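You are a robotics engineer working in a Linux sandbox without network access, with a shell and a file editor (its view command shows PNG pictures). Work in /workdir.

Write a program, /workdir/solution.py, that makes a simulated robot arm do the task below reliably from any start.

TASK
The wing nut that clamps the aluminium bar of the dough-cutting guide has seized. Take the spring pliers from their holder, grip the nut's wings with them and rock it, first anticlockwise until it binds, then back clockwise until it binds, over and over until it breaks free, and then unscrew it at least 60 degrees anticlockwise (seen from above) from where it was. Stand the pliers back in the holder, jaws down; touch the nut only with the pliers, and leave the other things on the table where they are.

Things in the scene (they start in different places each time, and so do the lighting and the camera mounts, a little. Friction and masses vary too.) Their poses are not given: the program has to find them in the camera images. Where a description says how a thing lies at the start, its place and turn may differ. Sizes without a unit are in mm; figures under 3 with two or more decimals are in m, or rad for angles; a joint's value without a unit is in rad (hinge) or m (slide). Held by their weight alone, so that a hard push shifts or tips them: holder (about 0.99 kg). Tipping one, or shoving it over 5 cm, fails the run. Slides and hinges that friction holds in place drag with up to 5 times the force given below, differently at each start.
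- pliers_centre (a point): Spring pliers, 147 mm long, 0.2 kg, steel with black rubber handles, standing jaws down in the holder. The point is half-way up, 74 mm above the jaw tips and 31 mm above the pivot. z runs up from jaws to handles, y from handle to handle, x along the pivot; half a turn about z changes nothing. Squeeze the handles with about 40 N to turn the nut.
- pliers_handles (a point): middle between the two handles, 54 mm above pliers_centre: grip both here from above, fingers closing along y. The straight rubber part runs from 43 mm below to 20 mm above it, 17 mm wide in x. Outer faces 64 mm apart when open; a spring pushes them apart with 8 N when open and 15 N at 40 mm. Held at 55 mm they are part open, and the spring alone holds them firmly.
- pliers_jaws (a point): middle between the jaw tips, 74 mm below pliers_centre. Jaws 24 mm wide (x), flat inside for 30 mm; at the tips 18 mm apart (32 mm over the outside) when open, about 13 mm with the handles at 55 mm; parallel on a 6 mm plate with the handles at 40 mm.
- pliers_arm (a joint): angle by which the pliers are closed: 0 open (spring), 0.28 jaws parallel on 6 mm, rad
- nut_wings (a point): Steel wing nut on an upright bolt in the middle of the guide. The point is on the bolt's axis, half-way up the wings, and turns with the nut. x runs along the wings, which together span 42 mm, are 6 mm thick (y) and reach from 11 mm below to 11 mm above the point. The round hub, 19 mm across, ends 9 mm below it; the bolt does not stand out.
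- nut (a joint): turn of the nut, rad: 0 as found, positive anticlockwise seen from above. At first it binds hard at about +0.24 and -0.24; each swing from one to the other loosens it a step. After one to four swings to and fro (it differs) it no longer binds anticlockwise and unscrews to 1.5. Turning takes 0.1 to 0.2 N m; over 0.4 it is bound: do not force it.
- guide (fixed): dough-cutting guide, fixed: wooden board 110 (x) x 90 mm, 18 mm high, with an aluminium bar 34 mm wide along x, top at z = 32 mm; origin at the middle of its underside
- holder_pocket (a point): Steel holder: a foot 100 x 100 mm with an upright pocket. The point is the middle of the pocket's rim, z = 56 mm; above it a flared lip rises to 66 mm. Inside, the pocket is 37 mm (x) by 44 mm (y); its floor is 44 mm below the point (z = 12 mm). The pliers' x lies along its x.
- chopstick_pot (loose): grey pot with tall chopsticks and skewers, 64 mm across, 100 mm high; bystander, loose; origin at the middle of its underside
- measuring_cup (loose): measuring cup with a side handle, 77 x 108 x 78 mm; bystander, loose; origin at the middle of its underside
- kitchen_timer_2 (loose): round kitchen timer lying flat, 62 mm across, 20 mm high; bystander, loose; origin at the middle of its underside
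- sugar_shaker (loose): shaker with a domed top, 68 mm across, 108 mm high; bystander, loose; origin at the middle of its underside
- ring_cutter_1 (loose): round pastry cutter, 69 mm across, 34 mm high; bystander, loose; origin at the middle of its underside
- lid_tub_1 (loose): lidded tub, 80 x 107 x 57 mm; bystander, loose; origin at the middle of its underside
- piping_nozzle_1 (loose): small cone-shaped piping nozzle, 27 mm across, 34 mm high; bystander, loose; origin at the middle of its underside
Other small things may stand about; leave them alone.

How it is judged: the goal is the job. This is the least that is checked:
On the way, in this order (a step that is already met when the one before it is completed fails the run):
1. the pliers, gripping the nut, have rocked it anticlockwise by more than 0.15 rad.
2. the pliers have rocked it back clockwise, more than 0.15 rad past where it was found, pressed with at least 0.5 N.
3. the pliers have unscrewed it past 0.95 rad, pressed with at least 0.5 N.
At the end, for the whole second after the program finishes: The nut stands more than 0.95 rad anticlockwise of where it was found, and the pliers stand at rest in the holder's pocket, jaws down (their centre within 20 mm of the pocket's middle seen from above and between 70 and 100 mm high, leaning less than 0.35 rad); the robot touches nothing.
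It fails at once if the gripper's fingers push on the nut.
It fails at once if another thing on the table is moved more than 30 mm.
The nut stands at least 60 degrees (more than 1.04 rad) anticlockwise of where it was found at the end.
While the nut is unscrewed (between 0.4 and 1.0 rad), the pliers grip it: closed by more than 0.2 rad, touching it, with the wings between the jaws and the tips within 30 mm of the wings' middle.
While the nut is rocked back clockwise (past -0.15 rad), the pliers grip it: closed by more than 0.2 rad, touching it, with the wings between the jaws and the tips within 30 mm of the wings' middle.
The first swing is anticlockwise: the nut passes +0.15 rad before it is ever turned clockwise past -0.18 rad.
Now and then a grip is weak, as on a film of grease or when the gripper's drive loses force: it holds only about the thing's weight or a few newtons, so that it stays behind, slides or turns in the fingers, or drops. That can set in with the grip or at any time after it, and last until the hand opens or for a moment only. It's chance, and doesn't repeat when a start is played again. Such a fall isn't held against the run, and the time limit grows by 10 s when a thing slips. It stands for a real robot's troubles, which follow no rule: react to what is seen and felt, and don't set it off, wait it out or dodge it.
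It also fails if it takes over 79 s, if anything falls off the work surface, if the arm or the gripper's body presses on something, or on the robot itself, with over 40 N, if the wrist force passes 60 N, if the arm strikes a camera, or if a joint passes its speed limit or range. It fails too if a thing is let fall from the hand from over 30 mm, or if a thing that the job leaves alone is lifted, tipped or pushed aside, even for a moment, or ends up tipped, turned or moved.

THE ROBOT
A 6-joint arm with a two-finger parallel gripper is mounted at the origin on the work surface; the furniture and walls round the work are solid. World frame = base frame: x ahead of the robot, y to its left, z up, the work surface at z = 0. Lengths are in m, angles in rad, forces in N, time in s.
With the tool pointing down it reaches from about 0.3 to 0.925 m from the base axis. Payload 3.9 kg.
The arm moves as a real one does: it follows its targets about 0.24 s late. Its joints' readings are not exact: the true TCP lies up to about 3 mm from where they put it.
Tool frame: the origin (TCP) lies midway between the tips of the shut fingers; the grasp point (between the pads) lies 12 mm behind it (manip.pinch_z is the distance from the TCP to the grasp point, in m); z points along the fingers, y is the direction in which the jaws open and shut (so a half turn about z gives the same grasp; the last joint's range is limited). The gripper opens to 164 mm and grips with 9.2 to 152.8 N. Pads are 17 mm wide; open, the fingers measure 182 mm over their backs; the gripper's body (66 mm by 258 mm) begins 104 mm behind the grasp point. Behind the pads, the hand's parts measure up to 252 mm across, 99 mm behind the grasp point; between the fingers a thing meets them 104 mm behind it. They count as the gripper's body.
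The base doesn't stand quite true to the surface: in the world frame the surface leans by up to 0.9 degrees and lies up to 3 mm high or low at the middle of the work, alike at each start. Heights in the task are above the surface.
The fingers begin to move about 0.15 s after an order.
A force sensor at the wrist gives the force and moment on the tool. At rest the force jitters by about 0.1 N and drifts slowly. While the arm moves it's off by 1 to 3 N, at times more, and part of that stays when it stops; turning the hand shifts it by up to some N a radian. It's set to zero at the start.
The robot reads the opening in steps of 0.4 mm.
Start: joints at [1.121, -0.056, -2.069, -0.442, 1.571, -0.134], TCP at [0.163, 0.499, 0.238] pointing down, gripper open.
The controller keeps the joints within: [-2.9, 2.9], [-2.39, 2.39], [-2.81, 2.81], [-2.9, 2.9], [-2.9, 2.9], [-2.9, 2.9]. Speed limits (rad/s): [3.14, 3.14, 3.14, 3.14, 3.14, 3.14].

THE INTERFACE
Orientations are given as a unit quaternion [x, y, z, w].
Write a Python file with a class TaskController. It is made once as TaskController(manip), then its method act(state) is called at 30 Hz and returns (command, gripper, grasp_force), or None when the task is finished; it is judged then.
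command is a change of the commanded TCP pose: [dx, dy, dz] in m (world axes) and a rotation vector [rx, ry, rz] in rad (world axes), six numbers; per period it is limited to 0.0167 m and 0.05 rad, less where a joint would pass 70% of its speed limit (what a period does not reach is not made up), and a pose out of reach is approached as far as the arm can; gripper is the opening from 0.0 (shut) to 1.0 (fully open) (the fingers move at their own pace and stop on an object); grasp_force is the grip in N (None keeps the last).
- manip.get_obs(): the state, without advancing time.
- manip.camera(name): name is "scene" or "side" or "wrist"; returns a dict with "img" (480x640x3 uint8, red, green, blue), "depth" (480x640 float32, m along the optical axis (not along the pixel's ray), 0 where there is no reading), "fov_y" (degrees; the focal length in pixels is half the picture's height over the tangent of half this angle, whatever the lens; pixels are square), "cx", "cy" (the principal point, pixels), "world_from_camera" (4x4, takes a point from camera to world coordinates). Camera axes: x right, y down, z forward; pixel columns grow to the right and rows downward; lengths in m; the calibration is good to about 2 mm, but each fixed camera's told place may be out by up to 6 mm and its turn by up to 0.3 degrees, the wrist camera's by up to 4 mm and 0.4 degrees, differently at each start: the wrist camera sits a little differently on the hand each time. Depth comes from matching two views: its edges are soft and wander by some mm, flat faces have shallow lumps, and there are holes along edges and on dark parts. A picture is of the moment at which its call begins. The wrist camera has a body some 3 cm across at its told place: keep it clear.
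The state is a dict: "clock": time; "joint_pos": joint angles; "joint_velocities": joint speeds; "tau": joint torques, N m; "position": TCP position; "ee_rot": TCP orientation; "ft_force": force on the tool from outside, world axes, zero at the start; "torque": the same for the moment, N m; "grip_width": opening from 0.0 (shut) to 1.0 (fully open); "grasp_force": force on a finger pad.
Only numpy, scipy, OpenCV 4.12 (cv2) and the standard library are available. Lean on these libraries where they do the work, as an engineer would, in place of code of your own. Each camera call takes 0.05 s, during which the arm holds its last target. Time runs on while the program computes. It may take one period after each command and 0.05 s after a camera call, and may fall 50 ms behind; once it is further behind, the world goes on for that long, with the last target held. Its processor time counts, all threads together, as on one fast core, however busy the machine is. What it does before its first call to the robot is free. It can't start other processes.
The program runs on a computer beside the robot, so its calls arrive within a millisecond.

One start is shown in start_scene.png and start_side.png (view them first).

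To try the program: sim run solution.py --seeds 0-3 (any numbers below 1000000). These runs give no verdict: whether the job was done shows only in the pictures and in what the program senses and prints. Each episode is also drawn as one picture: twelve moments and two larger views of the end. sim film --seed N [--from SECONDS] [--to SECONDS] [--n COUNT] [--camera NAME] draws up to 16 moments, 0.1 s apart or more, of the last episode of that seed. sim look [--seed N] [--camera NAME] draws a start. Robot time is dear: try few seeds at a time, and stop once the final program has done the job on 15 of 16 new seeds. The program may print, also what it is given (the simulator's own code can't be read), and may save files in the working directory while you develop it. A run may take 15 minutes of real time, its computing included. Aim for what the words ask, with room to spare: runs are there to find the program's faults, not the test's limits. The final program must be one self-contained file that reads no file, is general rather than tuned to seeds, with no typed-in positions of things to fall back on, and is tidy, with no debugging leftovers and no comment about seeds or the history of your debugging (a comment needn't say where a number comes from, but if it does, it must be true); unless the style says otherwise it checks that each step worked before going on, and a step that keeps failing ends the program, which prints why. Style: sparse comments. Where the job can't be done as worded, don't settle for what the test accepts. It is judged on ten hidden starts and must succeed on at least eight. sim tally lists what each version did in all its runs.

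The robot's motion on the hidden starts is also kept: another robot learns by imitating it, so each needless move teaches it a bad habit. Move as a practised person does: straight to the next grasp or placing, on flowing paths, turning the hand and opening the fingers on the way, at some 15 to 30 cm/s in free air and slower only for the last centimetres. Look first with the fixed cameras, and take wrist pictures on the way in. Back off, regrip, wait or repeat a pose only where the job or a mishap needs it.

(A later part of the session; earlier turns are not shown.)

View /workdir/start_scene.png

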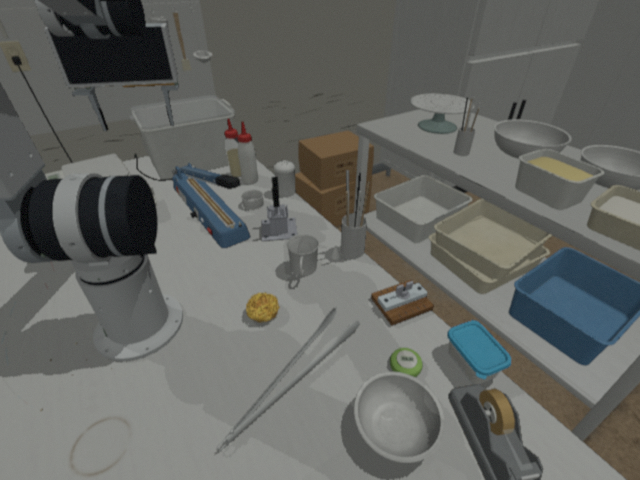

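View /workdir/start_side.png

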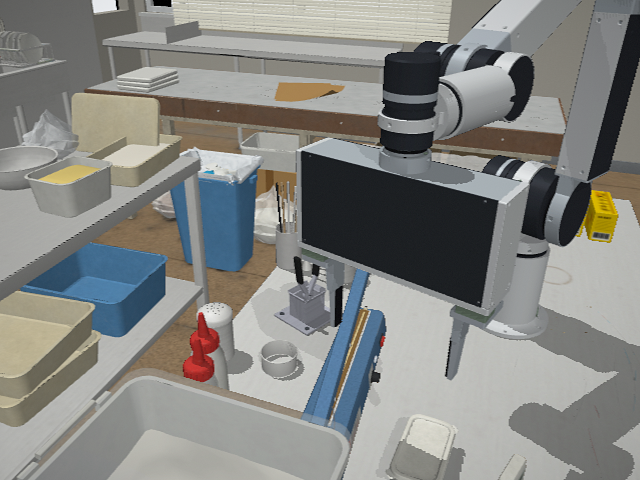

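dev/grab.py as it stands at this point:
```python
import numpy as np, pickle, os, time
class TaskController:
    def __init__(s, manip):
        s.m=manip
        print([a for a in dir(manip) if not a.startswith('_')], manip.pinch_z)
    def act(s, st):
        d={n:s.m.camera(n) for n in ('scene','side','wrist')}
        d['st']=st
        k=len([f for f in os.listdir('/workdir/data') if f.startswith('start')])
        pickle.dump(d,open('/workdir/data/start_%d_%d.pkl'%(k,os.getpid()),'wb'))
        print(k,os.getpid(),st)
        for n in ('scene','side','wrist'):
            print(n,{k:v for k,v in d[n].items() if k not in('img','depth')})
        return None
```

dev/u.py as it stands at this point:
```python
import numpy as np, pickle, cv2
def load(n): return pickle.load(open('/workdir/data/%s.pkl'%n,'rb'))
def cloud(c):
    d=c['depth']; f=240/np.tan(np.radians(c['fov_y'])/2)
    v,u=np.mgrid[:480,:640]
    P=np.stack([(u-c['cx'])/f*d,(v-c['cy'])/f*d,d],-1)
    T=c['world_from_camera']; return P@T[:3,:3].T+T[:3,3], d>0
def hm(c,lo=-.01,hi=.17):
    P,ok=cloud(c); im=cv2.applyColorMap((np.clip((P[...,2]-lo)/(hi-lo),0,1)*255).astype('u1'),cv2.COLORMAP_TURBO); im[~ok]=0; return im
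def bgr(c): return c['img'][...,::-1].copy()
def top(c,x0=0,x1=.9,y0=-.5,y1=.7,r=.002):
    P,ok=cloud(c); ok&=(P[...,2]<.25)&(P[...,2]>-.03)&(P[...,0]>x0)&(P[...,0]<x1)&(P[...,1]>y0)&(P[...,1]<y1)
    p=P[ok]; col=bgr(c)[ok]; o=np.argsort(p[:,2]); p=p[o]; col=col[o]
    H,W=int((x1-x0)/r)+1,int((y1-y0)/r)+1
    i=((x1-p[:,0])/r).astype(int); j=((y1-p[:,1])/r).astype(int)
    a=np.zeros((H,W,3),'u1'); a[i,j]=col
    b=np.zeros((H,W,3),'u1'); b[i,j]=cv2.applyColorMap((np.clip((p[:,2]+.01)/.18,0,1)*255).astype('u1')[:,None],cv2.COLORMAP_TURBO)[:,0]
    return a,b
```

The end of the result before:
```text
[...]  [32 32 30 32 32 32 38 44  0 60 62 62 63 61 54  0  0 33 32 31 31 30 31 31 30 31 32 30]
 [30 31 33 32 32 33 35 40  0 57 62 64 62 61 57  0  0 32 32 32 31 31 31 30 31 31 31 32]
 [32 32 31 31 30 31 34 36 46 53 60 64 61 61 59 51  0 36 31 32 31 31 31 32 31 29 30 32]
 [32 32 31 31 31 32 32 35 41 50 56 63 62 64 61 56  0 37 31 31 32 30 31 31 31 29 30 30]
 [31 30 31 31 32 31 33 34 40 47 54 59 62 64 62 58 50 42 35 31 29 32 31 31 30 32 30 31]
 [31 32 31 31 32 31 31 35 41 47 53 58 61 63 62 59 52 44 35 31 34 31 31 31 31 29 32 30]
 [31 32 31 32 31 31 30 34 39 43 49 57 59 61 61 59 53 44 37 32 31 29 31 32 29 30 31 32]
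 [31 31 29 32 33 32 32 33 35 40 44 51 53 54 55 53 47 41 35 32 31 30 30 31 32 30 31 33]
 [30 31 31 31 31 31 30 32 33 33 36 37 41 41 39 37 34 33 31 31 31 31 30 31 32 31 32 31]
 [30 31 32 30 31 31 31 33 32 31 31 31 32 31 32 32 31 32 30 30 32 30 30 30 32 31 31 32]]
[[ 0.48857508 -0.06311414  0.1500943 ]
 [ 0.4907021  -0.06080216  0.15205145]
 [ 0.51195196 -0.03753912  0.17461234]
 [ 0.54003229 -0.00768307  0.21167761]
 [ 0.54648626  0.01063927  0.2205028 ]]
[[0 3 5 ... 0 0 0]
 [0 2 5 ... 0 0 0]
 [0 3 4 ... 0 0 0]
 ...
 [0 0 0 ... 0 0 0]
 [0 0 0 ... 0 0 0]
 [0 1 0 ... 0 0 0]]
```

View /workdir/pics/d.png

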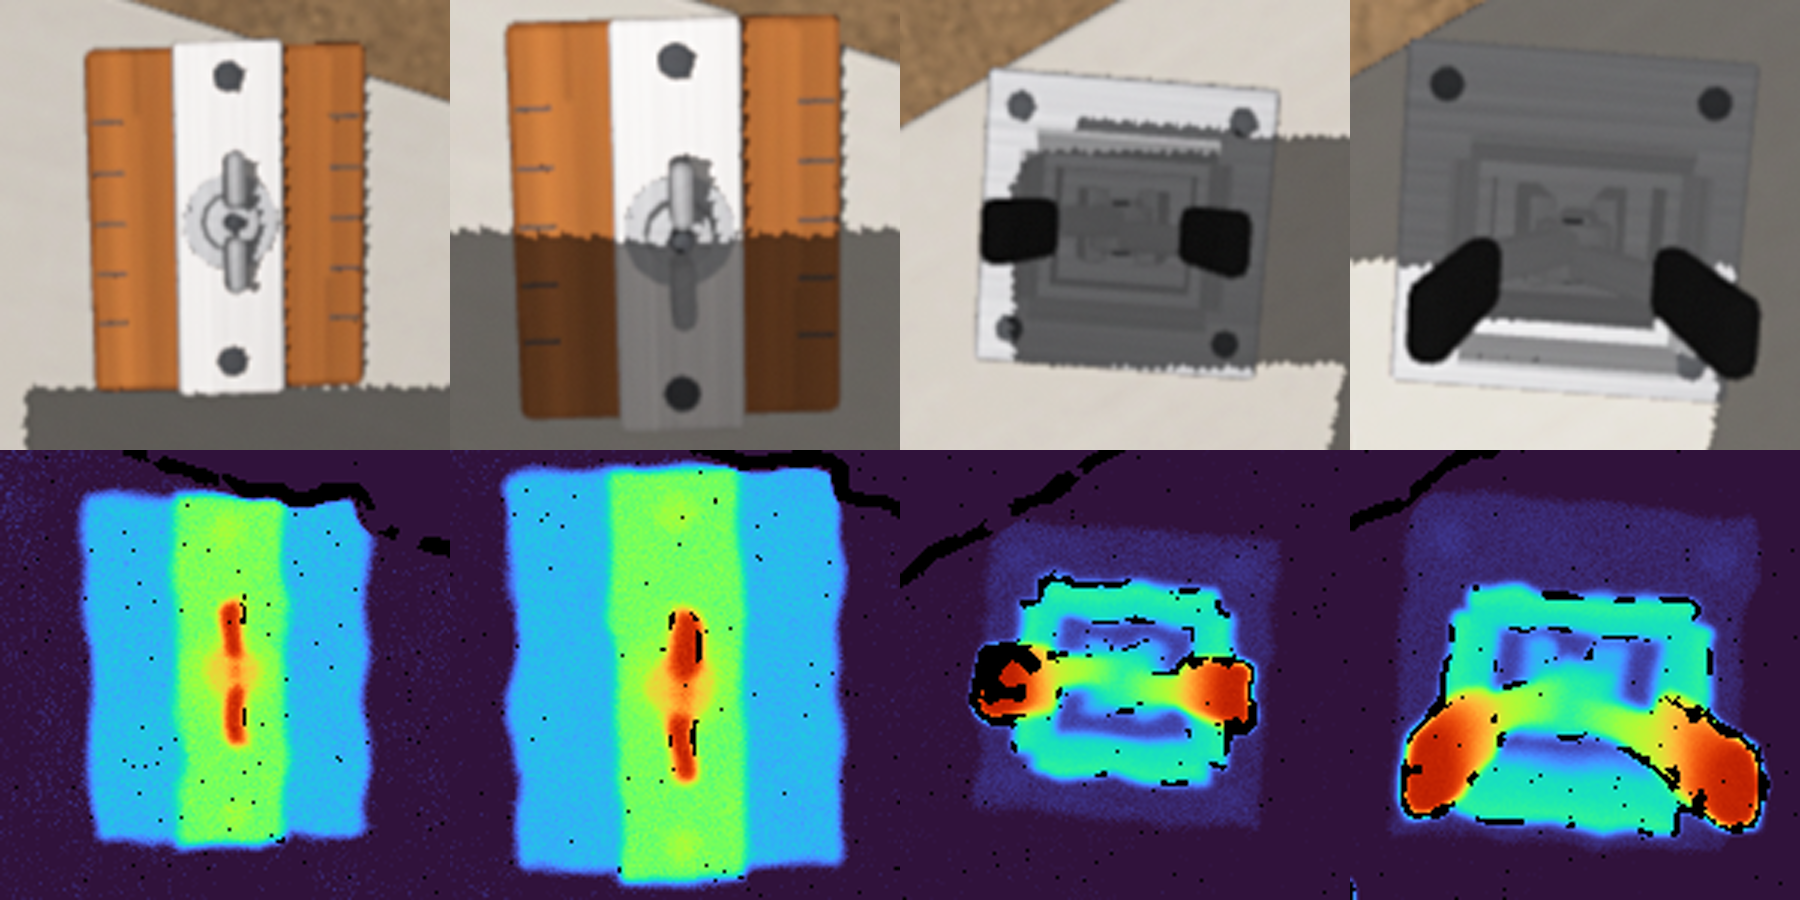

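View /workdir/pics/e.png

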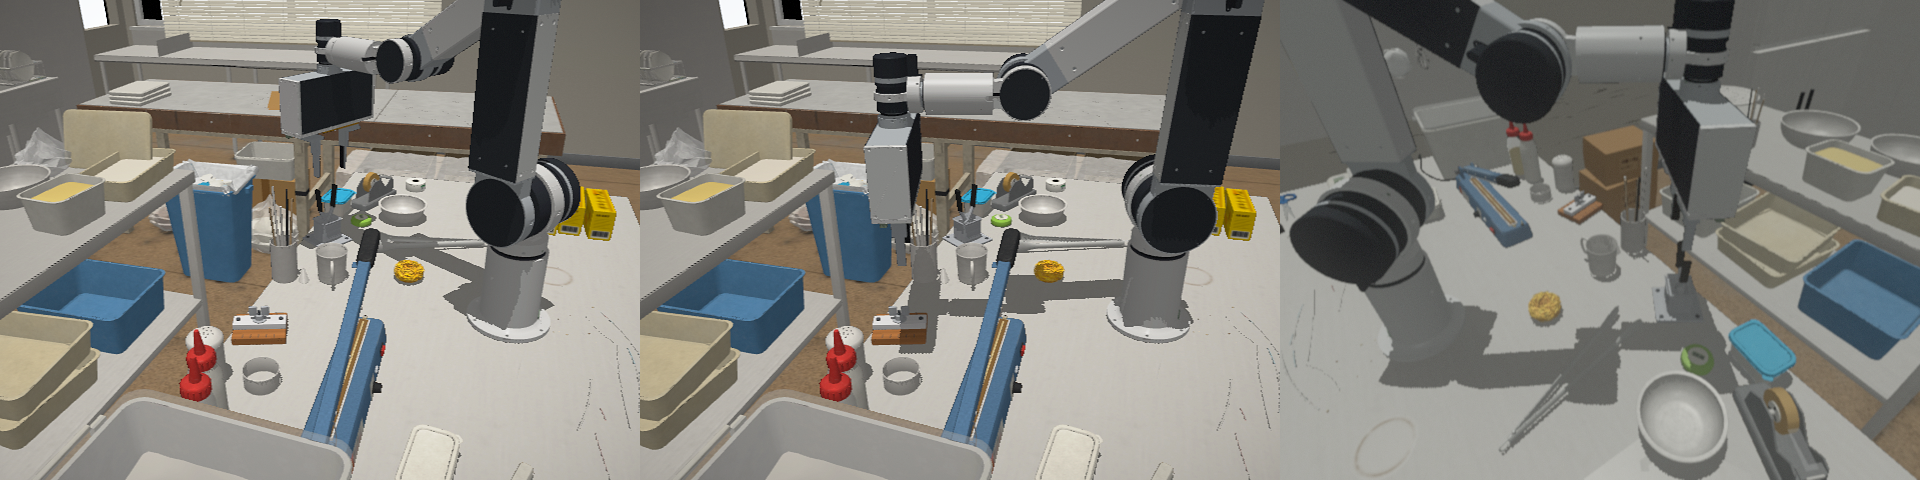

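```bash
cd /workdir; cat > dev/grab.py <<'E'
import numpy as np, pickle, os, time
class TaskController:
    def __init__(s, manip):
        s.m=manip
    def act(s, st):
        d={n:s.m.camera(n) for n in ('scene','side','wrist')}
        d['st']=st
        pickle.dump(d,open('/workdir/data/start_%d.pkl'%(os.getpid()),'wb'))
        print('PID',os.getpid())
        return None
E
sim run dev/grab.py --seeds 6-17 | awk '/^seed [0-9]+: /{s=$2+0} /PID/{system("mv data/start_"$2".pkl data/s"s".pkl")}'; ls data; cd dev; python3 -c "
from u import *
D=[load('s%d'%i) for i in range(18)]
cv2.imwrite('../pics/d.png',np.vstack([np.hstack([cv2.resize(bgr(d['scene'])[150:390,220:500],None,fx=1.6,fy=1.6) for d in D[k:k+4]]) for k in (6,10,14)]))
o,log=load('look')
z=lambda im,u,v: cv2.resize((255*(im[v-30:v+30,u-45:u+45]/255.)**.6).astype('u1'),None,fx=5,fy=5,interpolation=cv2.INTER_CUBIC)
cv2.imwrite('../pics/e.png',np.vstack([np.hstack([z(bgr(d['wrist']),u,300) for d in D[k:k+2] for u in (150,535)]) for k in (0,2,4)]+[np.hstack([z(bgr(d['wrist']),u,300) for d in o[1:3] for u in (235,450)])]))
"
```

View /workdir/pics/d.png

View /workdir/pics/e.png

```text
look.pkl
s0.pkl
s1.pkl
s10.pkl
s11.pkl
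s12.pkl
s13.pkl
s14.pkl
s15.pkl
s16.pkl
s17.pkl
s2.pkl
s3.pkl
s4.pkl
s5.pkl
s6.pkl
s7.pkl
s8.pkl
s9.pkl
```

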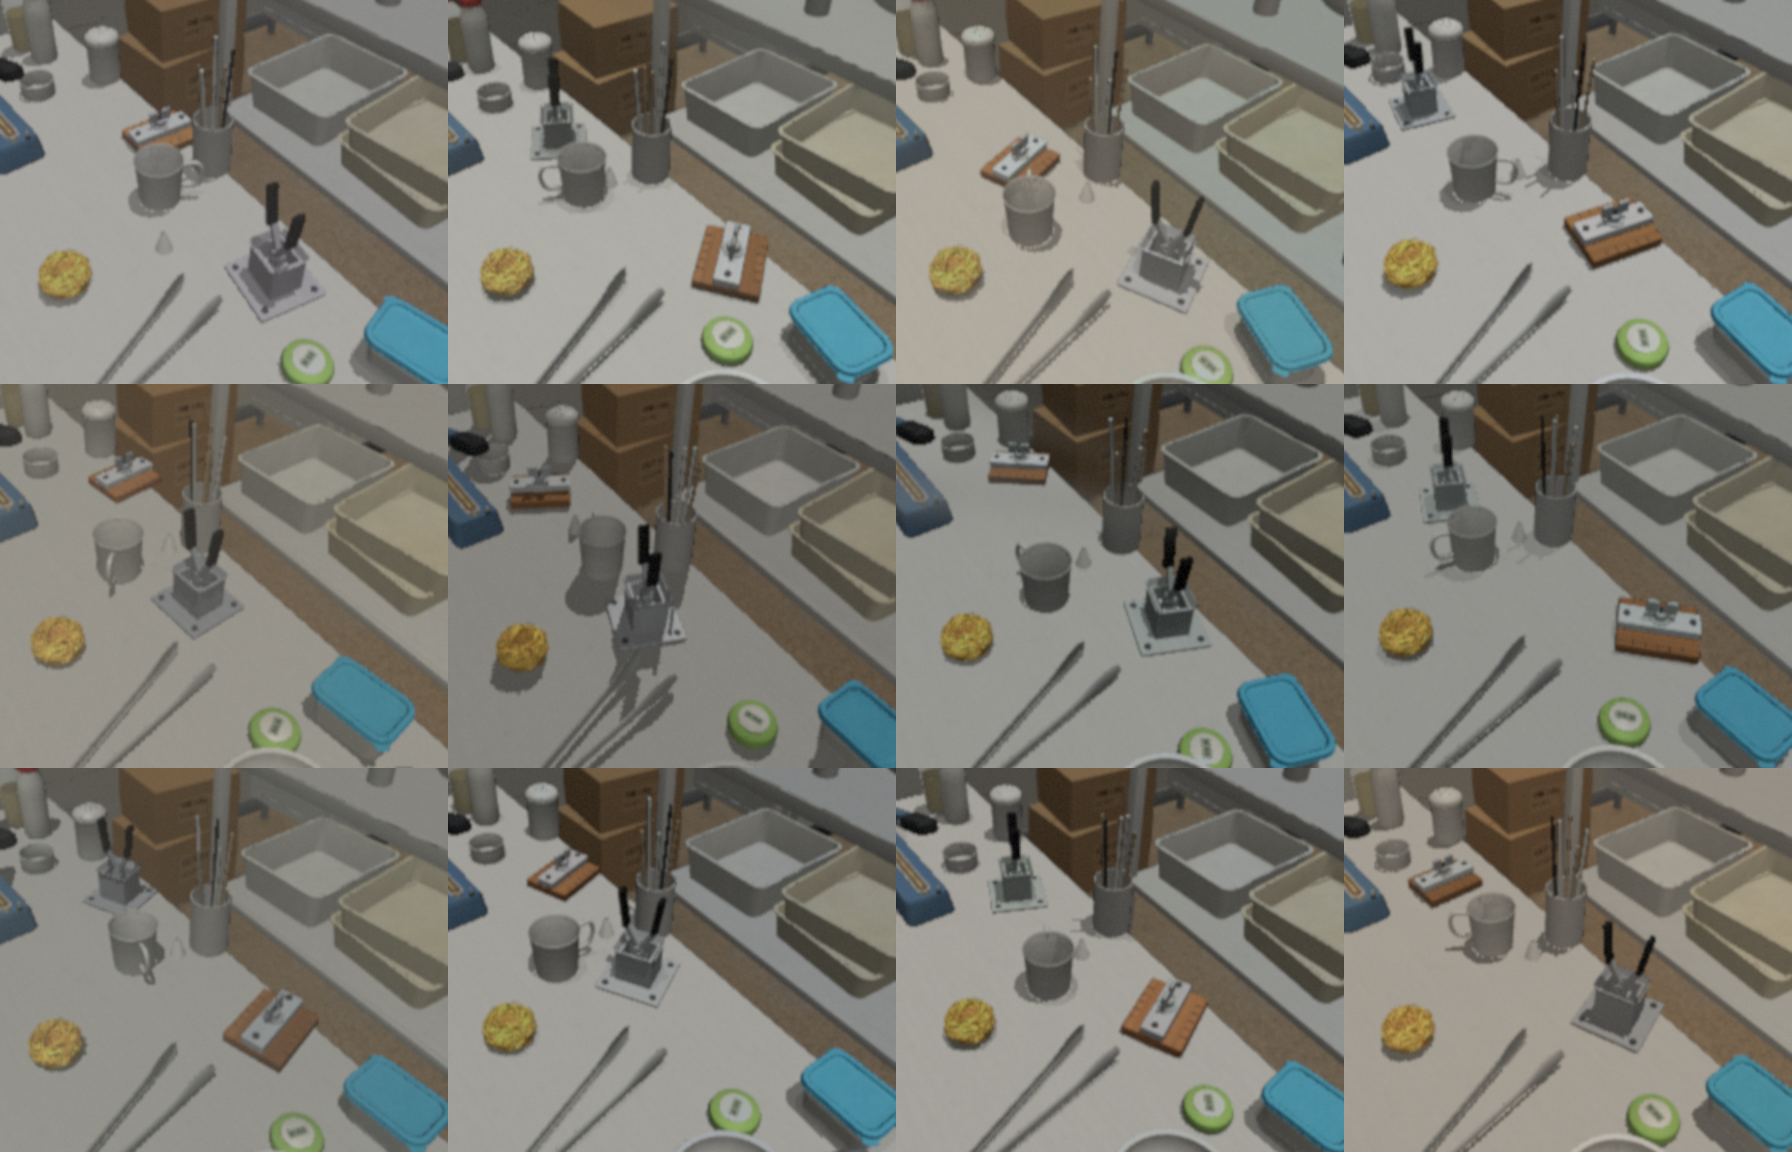

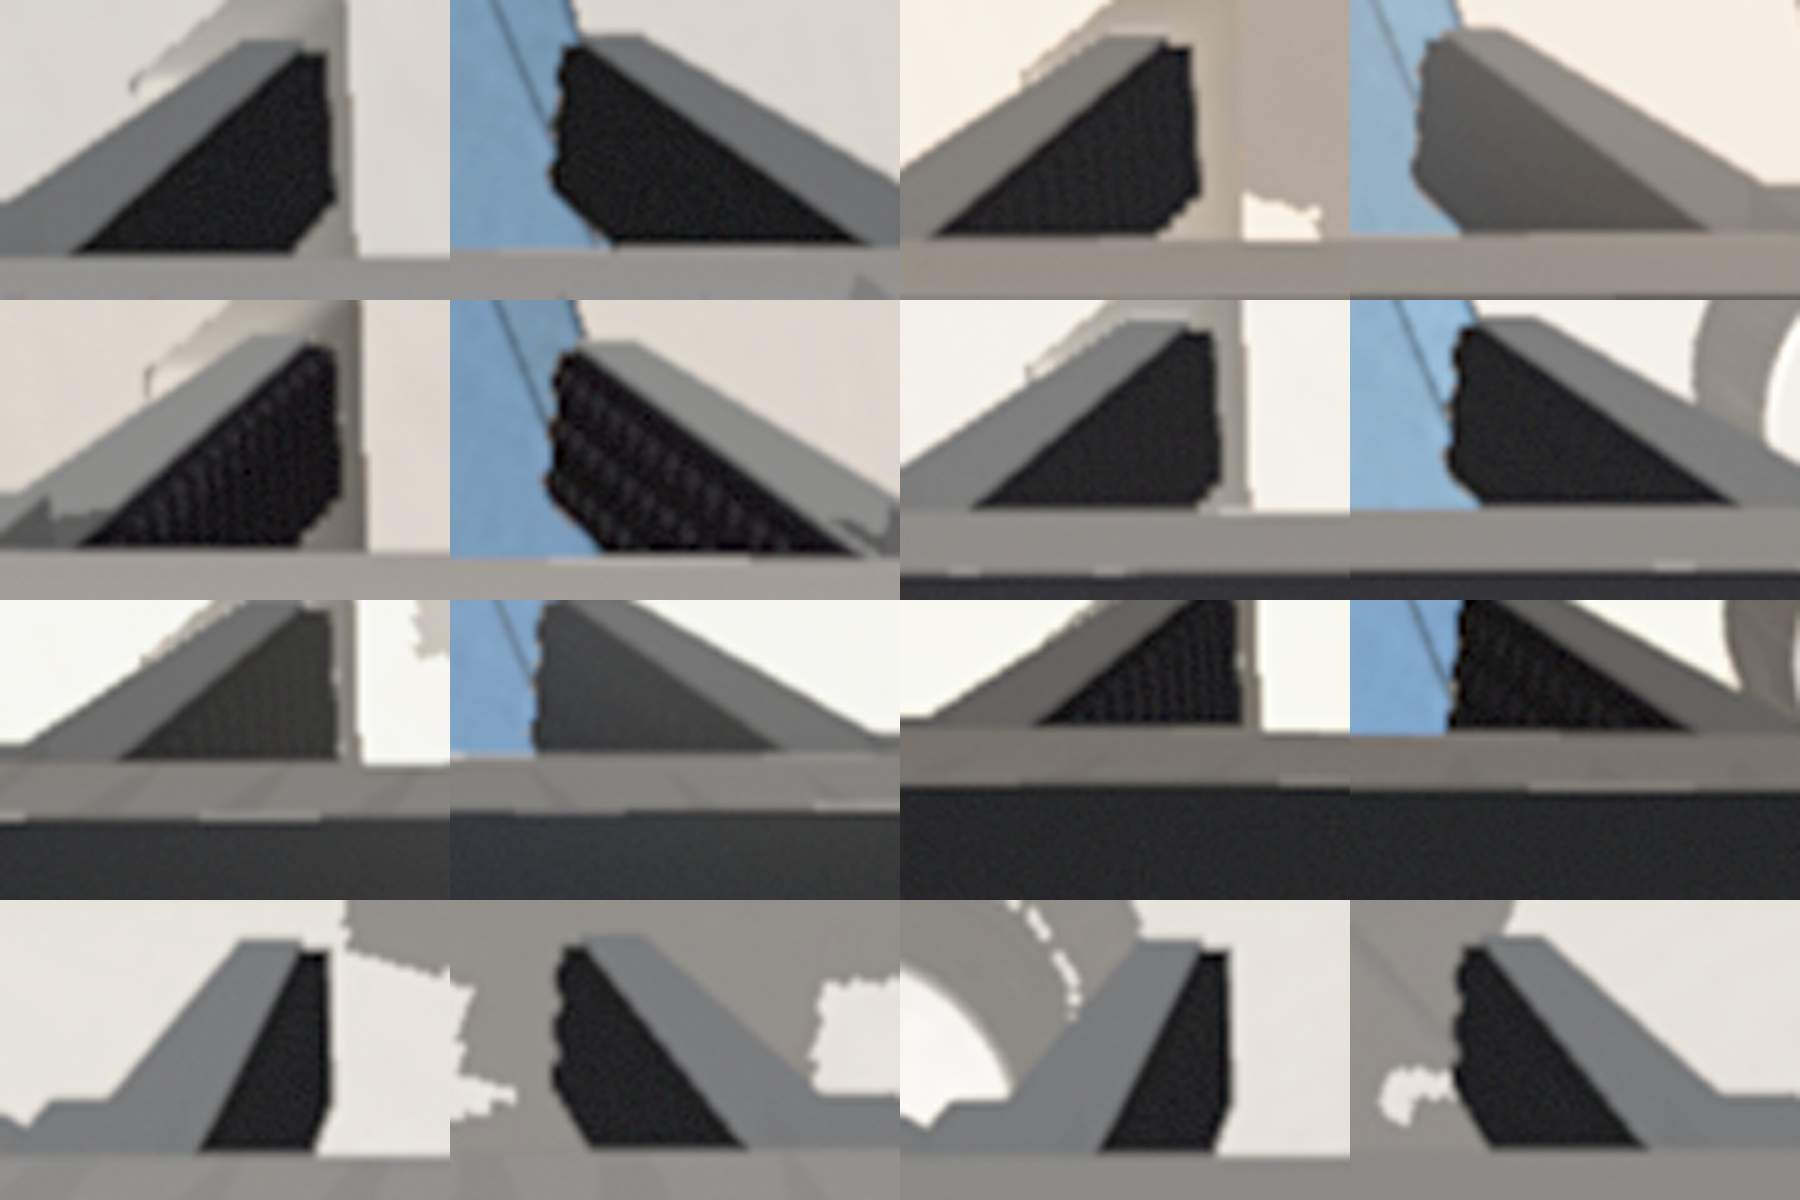

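```bash
cd /workdir/dev; cat > m.py <<'E'
from u import *
from scipy.spatial.transform import Rotation as R
np.set_printoptions(linewidth=250,suppress=True,threshold=100000)
o,log=load('look')
def tool(st):
    T=np.eye(4);T[:3,:3]=R.from_quat(st['ee_rot']).as_matrix();T[:3,3]=st['position'];return T
def rect(c,T,o,a,b,n,m,s):
    i,j=np.mgrid[:n,:m]; P=np.array(o)+(i*s)[...,None]*np.array(a)+(j*s)[...,None]*np.array(b)
    Q=(P-T[:3,3])@T[:3,:3]; f=240/np.tan(np.radians(c['fov_y'])/2)
    return cv2.remap(bgr(c),(Q[...,0]/Q[...,2]*f+c['cx']).astype('f4'),(Q[...,1]/Q[...,2]*f+c['cy']).astype('f4'),cv2.INTER_CUBIC)
ims=[]
for d,z,(x,y) in [(o[1],.033,(.48,.2)),(o[0],.033,(.48,.2)),(o[2],.006,(.48,-.25)),(o[3],.006,(.48,-.25))]:
    c=d['wrist']; ims.append(rect(c,c['world_from_camera'],(x+.09,y+.09,z),(-1,0,0),(0,-1,0),450,450,.0004))
cv2.imwrite('../pics/d.png',np.hstack(ims))
def ray(c,T,u,v):
    f=240/np.tan(np.radians(c['fov_y'])/2); return T[:3,3],T[:3,:3]@np.array([(u-c['cx'])/f,(v-c['cy'])/f,1])
d=load('s0');c=d['wrist'];T=np.linalg.inv(tool(d['st']))@c['world_from_camera']
for nm,u,v in [('padtop',105+325/5-.5,270+53/5-.5),('padbot',105+333/5-.5,270+200/5-.5),('fin_in',105+302/5-.5,270+41/5-.5),('fin_out',105+243/5-.5,270+41/5-.5),('Rpadtop',490+112/5-.5,270+46/5-.5),('Rpadbot',490+102/5-.5,270+185/5-.5),('Rfin_in',490+135/5-.5,270+35/5-.5),('Rfin_out',490+192/5-.5,270+35/5-.5)]:
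    p,r=ray(c,T,u,v); print(nm,(p-r*p[2]/r[2])*1000)
c2=dict(c,world_from_camera=T);P,ok=cloud(c2)
print((P[315:480:6,320]*1000).round(1)); print((P[275:320:3,160]*1000).round(1))
P,ok=cloud(o[3]['wrist']); print((P[175:270:2,272:400:3,2]*1000*ok[175:270:2,272:400:3]).round().clip(0).astype(int))
E
python3 m.py
```

View /workdir/pics/d.png

```text
padtop [  4.03670459 -80.64003004   0.        ]
padbot [-10.8894623  -80.79175635   0.        ]
fin_in [  5.236693   -82.78387338   0.        ]
fin_out [  5.2316239  -88.47634414   0.        ]
Rpadtop [ 4.88540012 84.6031958   0.        ]
Rpadbot [-9.19748888 84.73167726  0.        ]
Rfin_in [ 5.98750067 86.73355468 -0.        ]
Rfin_out [ 5.99238689 92.22695879  0.        ]
[[ -86.4   -9.4  198.2]
 [  71.2   -6.3 -231.3]
 [  30.1   -7.1 -126.9]
 [  30.3   -7.1 -130.9]
 [  30.1   -7.  -133.6]
 [  30.3   -7.  -137.3]
 [  29.9   -7.  -139.2]
 [  30.4   -7.  -143. ]
 [  30.1   -7.  -144.9]
 [  30.    -6.9 -147.3]
 [  30.4   -6.9 -150.4]
 [  30.    -6.9 -151.9]
 [  30.1   -6.9 -154.1]
 [  29.6   -6.9 -155.3]
 [  30.4   -6.9 -158.7]
 [  30.3   -6.8 -160.2]
 [  29.9   -6.8 -161.3]
 [  29.9   -6.8 -163.1]
 [  29.9   -6.8 -164.6]
 [  30.3   -6.8 -166.9]
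 [  30.2   -6.8 -168.1]
 [  30.8   -6.8 -170.5]
 [  29.8   -6.8 -170.3]
 [  30.5   -6.8 -172.7]
 [  29.9   -6.8 -173.1]
 [  29.9   -6.8 -174.3]
 [  29.7   -6.7 -175.3]
 [  30.4   -6.7 -177.3]]
[[ -51.3 -155.5  207. ]
 [  71.2   -6.3 -231.3]
 [   4.   -84.8   -1.3]
 [   4.5  -82.6   -8.1]
 [   4.1  -81.4  -11.7]
 [   3.6  -80.5  -14.7]
 [   2.4  -80.4  -15.3]
 [   1.3  -80.2  -16.1]
 [   0.6  -79.6  -18.3]
 [  -1.3  -80.2  -16.9]
 [  -2.2  -79.7  -18.5]
 [  -3.8  -80.   -17.9]
 [  -5.   -79.8  -18.7]
 [  71.2   -6.3 -231.3]
 [  71.2   -6.3 -231.3]]
[[  0   2   5   5   6   5   6   5   5   5   6   4   4   5   5   5   4   6   7   6   3   5   5   3   5   5   4   3   5   4   6   5   4   4   5   6   6   7   4   5   2   0   0]
 [  0   2   4   4   6   7   6   6   5   6   5   6   6   8   7   4   6   6   6   5   6   5   5   3   5   5   5   3   4   4   7   5   5   3   4   6   7   5   5   3   3   0   0]
 [  0   2   5   6   5   6   4   5   7  12  14  15  23  31  26   9   7   5   5   6   5   4   5   6   6   5   3   4   5   5   5   5   6   4   5   4   5   5   6   5   3   0   0]
 [  0   0   5   5   4   7   6   6  19   0  41  49  55  58  54  33  14   8   8   8   6   7  11  13   8   7   7   7   9   5   5   5   6   5   5   4   5   4   4   4   1   0   0]
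 [  0   4   3   5   4   6   6   4  35  61  61  62  63  61  62  57  42   0   0   0   0  28  33  33  25  14  16  21  24  19  16  13  12   8   5   3   5   4   4   4   0   0   0]
 [  0   3   4   4   5   5   6   5  39  61  61  61  60  60  61  63  61  57  57  57  55  56  57  56  50   0   0  50  50  48   0   0   0   0   7   5   3   3   4   3   0   0   0]
 [  0   4   6   4   4   6   6  16  37  55  58  57  57  57  58  59  59  60  62  63  63  63  63  62  61  59  60  63  61  61  61  62  62  52  12   5   6   4   4   1   0   0   0]
 [  1   4   5   4   6   4  13  47  51  56  56  55  55  56  57  57  57  58  56  58  59  60  61  60  60  62  61  62  60  60  59  61  62  51  11   4   5   2   4   1   0   0   0]
 [  1   5   4   5   5   6  23  60  61  56  56  55  55  55  55  54  53  55  54  56  54  56  55  58  57  57  57  58  58  58  57  59  58   0  10   6   4   0   4   0   0   0   0]
 [  0   3   4   6   4   4   0  63  62  58  55  50  46  49  50  49  45  41  43  50  52  55  54  54  54  54  55  55  55  55  55  55  55  49  33  14   4   4   2   0   0   0   0]
 [  2   4   6   6   6   5   0  62  61  56  55  48  26  25   0  29  23  21  18   0  32  41  47  51  54  53  51  51  53  55  55  56  55  58  58  36   5   5   3   0   0   0   0]
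 [  2   4   5   4   6   5   0  61  60  57  55  45  16  13  19  25  30  24  13  11  15  18  28   0   0   0   0  36  41  44  51  53  55  59  61  39   6   5   2   0   0   0   0]
 [  2   6   4   4   4   4  30  62  60  57  55  43  15  11  20  34  40  35  17  10  11  14   0  27  26  25  20  16  21  26  45  54  58  59  62  31   6   5   2   0   0   0   0]
 [  1   4   4   4   3   6  37  63  61  57  55  40  15  12  20  37  41  38  22  13  10  19  32  34  33  30  18  12  11  21  46  55  55  59  61  27   5   6   4   0   0   0   0]
 [  1   3   4   5   5   7   0  62  60  57  53  35  12  13  21  36  41  40  24  24  18  24  38  39  40  35  19  11  10  22  46  54  55  61  62   0   4   5   3   0   0   0   0]
 [  3   3   6   3   5  12  49  61  58  56  53   0  14  12  21  36  40  41  34  41  35  36  39  39  40  35  15  11  12  27  49  55  55  60  61   0   4   4   3   0   0   0   0]
 [  2   6   7   6   4  17  58  62  60  57  54   0  12  13  23  39  44  46  46  53  50  47  45  43  41  31  16  10  14  31  49  54  57  60  62   0   7   6   5   0   0   0   0]
 [  0   4   5   4   7   0  58  63  59  54  52  27  11  13  24  40  52  57  57  57  57  54  52  50  47  31  15  11  14  37  53  55  57  60  61   0   5   5   4   0   0   0   0]
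 [  0   4   5   5   5   0  59  62  60  58  52  25  13  19  35  50  64  67  66  62  61  58  59  55  48  30  14  10  17  40  52  54  57  60  61  28   0   5   4   1   0   0   0]
 [  2   5   5   5   7   0  60  66  68  68  60  32   0   0  61  70  74  72  69  63  62  60  58  57  49  28  12  10  18  43  54  56  58  61  61  29   4   5   3   0   0   0   0]
 [  2   5   5   5   7   0  67  82  91  92  82  63  72  80  81  79  77  73  69  66  62  61  61  56  47  27  12  10  20  48  70  70  62  62  63  32   5   5   4   0   1   0   0]
 [  1   4   5   4   8   0  88 106 108 106 101  90  90  88  84  82  78  74  69  66  63  63  63  59  50  32  16  11  21  61   0  93  81  67  59  32   5   5   3   0   0   0   0]
 [  2   5   6   5  14   0   0 121 118 112 108  99  92  89  85  82  78  74  68  65  66  68  69  66  63  52  34  22  31  78 102   0 101  86  64  25   5   5   4   0   0   0   0]
 [  0   6   4   7   0   0 130 129 124 117 110 102  94  90  84  81  78  74  68  65  66  69  73  74  74  74  64  52  56  87 105 111   0   0   0  27   4   6   1   0   0   0   0]
 [  1   4   6  20   0 136 137 133 127 119 114   0  94  89  84  81  76  73  67  63  67  69  75  76  79  82  83  82  83  97 106 113 117   0   0   0   8   3   2   0   0   0   0]
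 [  1   5  11   0 130 144 143 137 130 124 116   0  94  85  77  73  72  68  64  62  65  70  72  77  80  85  86  90  93  98 105 114 121   0 123   0  33   6   3   0   0   0   0]
 [  3   7  43 115 146 148 145 139 131 123 117 104  86  69  57  57  58  57  59  62  64  66  71  77  80  84  87  93  94  99 107   0 123 127 129 124   0   0   5   0   0   0   0]
 [  4  17   0 145 152 151 147 140 132 126 117  98   0  40  32  38  40  41  49  51  51   0  57  67  76  83  88  91  94  99 106 115 124 130 132 134   0   0   0   3   0   0   0]
 [  4  33 124 153 154 154 149 143 133 124 113  90   0  17  17  21  21  20  25   0   0  23  26  38  57  77  87  91  93 100 106 115 122 132 135 138 138 130  99  37   4   0   0]
 [  3  51 138 154 155 153 149   0 134 122 113  84  24  17  18  16  15  13  14  17  13  13  14  19  28  53  78  89  95  99 107 115 124 132 139 141 146 147 141   0  24   0   0]
 [  3  64 145 155 155 154 149 144 133 122 111  77  30  25  23  23  20  19  17  16  18  18  18  19  20  31   0  82  93 100 105 116 125 134 139 145 149 152 153 138   0   0   0]
 [  5  73 149 154 154 154 151 143 132 121 103  62  37  36  35  33  30  28  26  24  24  24  26  27  26  26  36   0   0  98 104 114 124 133 140 147 151 153 154 152   0   2   0]
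 [  7   0 151 155 154 154 152 144 132 116  82  52  45  44  43  42  38  37  34  30  33  32  35  34  35  32  30  42   0  92 105 116 126 135 142 148 154 154 156 154 105   6   0]
 [ 11   0   0 154 155 154 153 144 131  98  63   0  52  52  51  49  46  43  42  40  39  39  42  41  42  40  39  36  49   0   0   0 126 135 143 149 152 153 155 155 123  15   0]
 [ 15   0 152 155 155 153 151 144 122   0  56  54  54  55  55  54   0  50  49  47  47  49  48  49  50  49  46  43  45  66   0   0 125 135 144 148 153 154 156 154 140   0   0]
 [ 17   0 155 154 154 155 151 142   0  60  56  54  56  55  56   0  55  54  54  53  53  54  54  53  53  53  52  50  50  55   0   0 124 136 144 151 154 155 153 154 145   0   0]
 [ 18   0 155 155 154 155 151 135  81  56  56  56  56  56  56  55  54  55  54  55  56  54  54  55  54  54  55  54  55  55  64   0 122 135 145 150 152 154 155 155 148   0   0]
 [ 19 121 154 154 154 154 148 117  67  58  59  58  57  57  58  57  56  56  55  55  56  56  54  54  56  56  56  54  55  57  57  74 107 132   0 149 154 154 154 154 142   0   0]
 [ 18   0 153 155 155 153 128  81  62  61  60  59  60  60  59  59  59  57  58  57  56  56  56  57  57  57  56  57  56  57  55  63  87   0   0 150 153 154 155 154 129   0   0]
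 [ 10   0 147 154 153   0   0  61  61  62  62  60  62  60  62  61  60  60  59  59  60  59  59  58  59  59  58  58  58  56  56  55   0   0   0 148 152 153 154 154 120  10   0]
 [  5   0 120 131   0   0  26  45  57  62  62  63  62  62  63  63  62  63  62  61  59  61  61  60  59  60  61  61  60  59  57  44   0   0   0 138 153 154 155 153   0   6   0]
 [  4  26   0  53   0  20   7  14  30   0  54  58  55  54  57  57  57  57  57  62  61  61  61  61  61  62  62  62  61  60  58   0  12  14   0 102 145 152 154 148   0   3   0]
 [  4   9  14   9   5   6   5   6   7  13   0   0   0   0   0  30  30  28  34  43  51  60  62  63  62  60  59  61  62  65  62   0   9   8  11  45 107 138   0 114  46   2   0]
 [  4   5   4   3   4   4   2   5   4   4   7   6   8   9  10   9   7   7  10  14  24  36  44  54  49  42  37   0  54  59  58   0   9   7   6  12  32   0   0  39  18   1   0]
 [  2   2   0   1   1   2   1   3   1   2   3   5   5   5   4   6   5   4   3   5   6  10  18  28  20  14  12  12   0  30  31   0   5   6   5   3   5   6   4   2   0   0   0]
 [  0   0   1   0   0   0   0   0   0   0   0   1   3   3   2   2   1   1   3   3   4   5   7   7   6   5   6   5   6   5   7   7   5   5   4   4   4   0   0   0   0   0   0]
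 [  1   0   0   0   0   0   0   0   0   0   0   0   0   0   0   0   0   0   1   0   0   3   4   2   2   2   2   3   3   1   3   5   6   4   3   3   2   0   0   0   0   0   0]
 [  0   0   0   0   0   0   0   0   0   0   0   0   0   0   0   0   0   0   0   0   1   0   2   2   0   1   0   0   0   0   0   2   1   1   0   1   0   0   0   0   0   0   0]]
```

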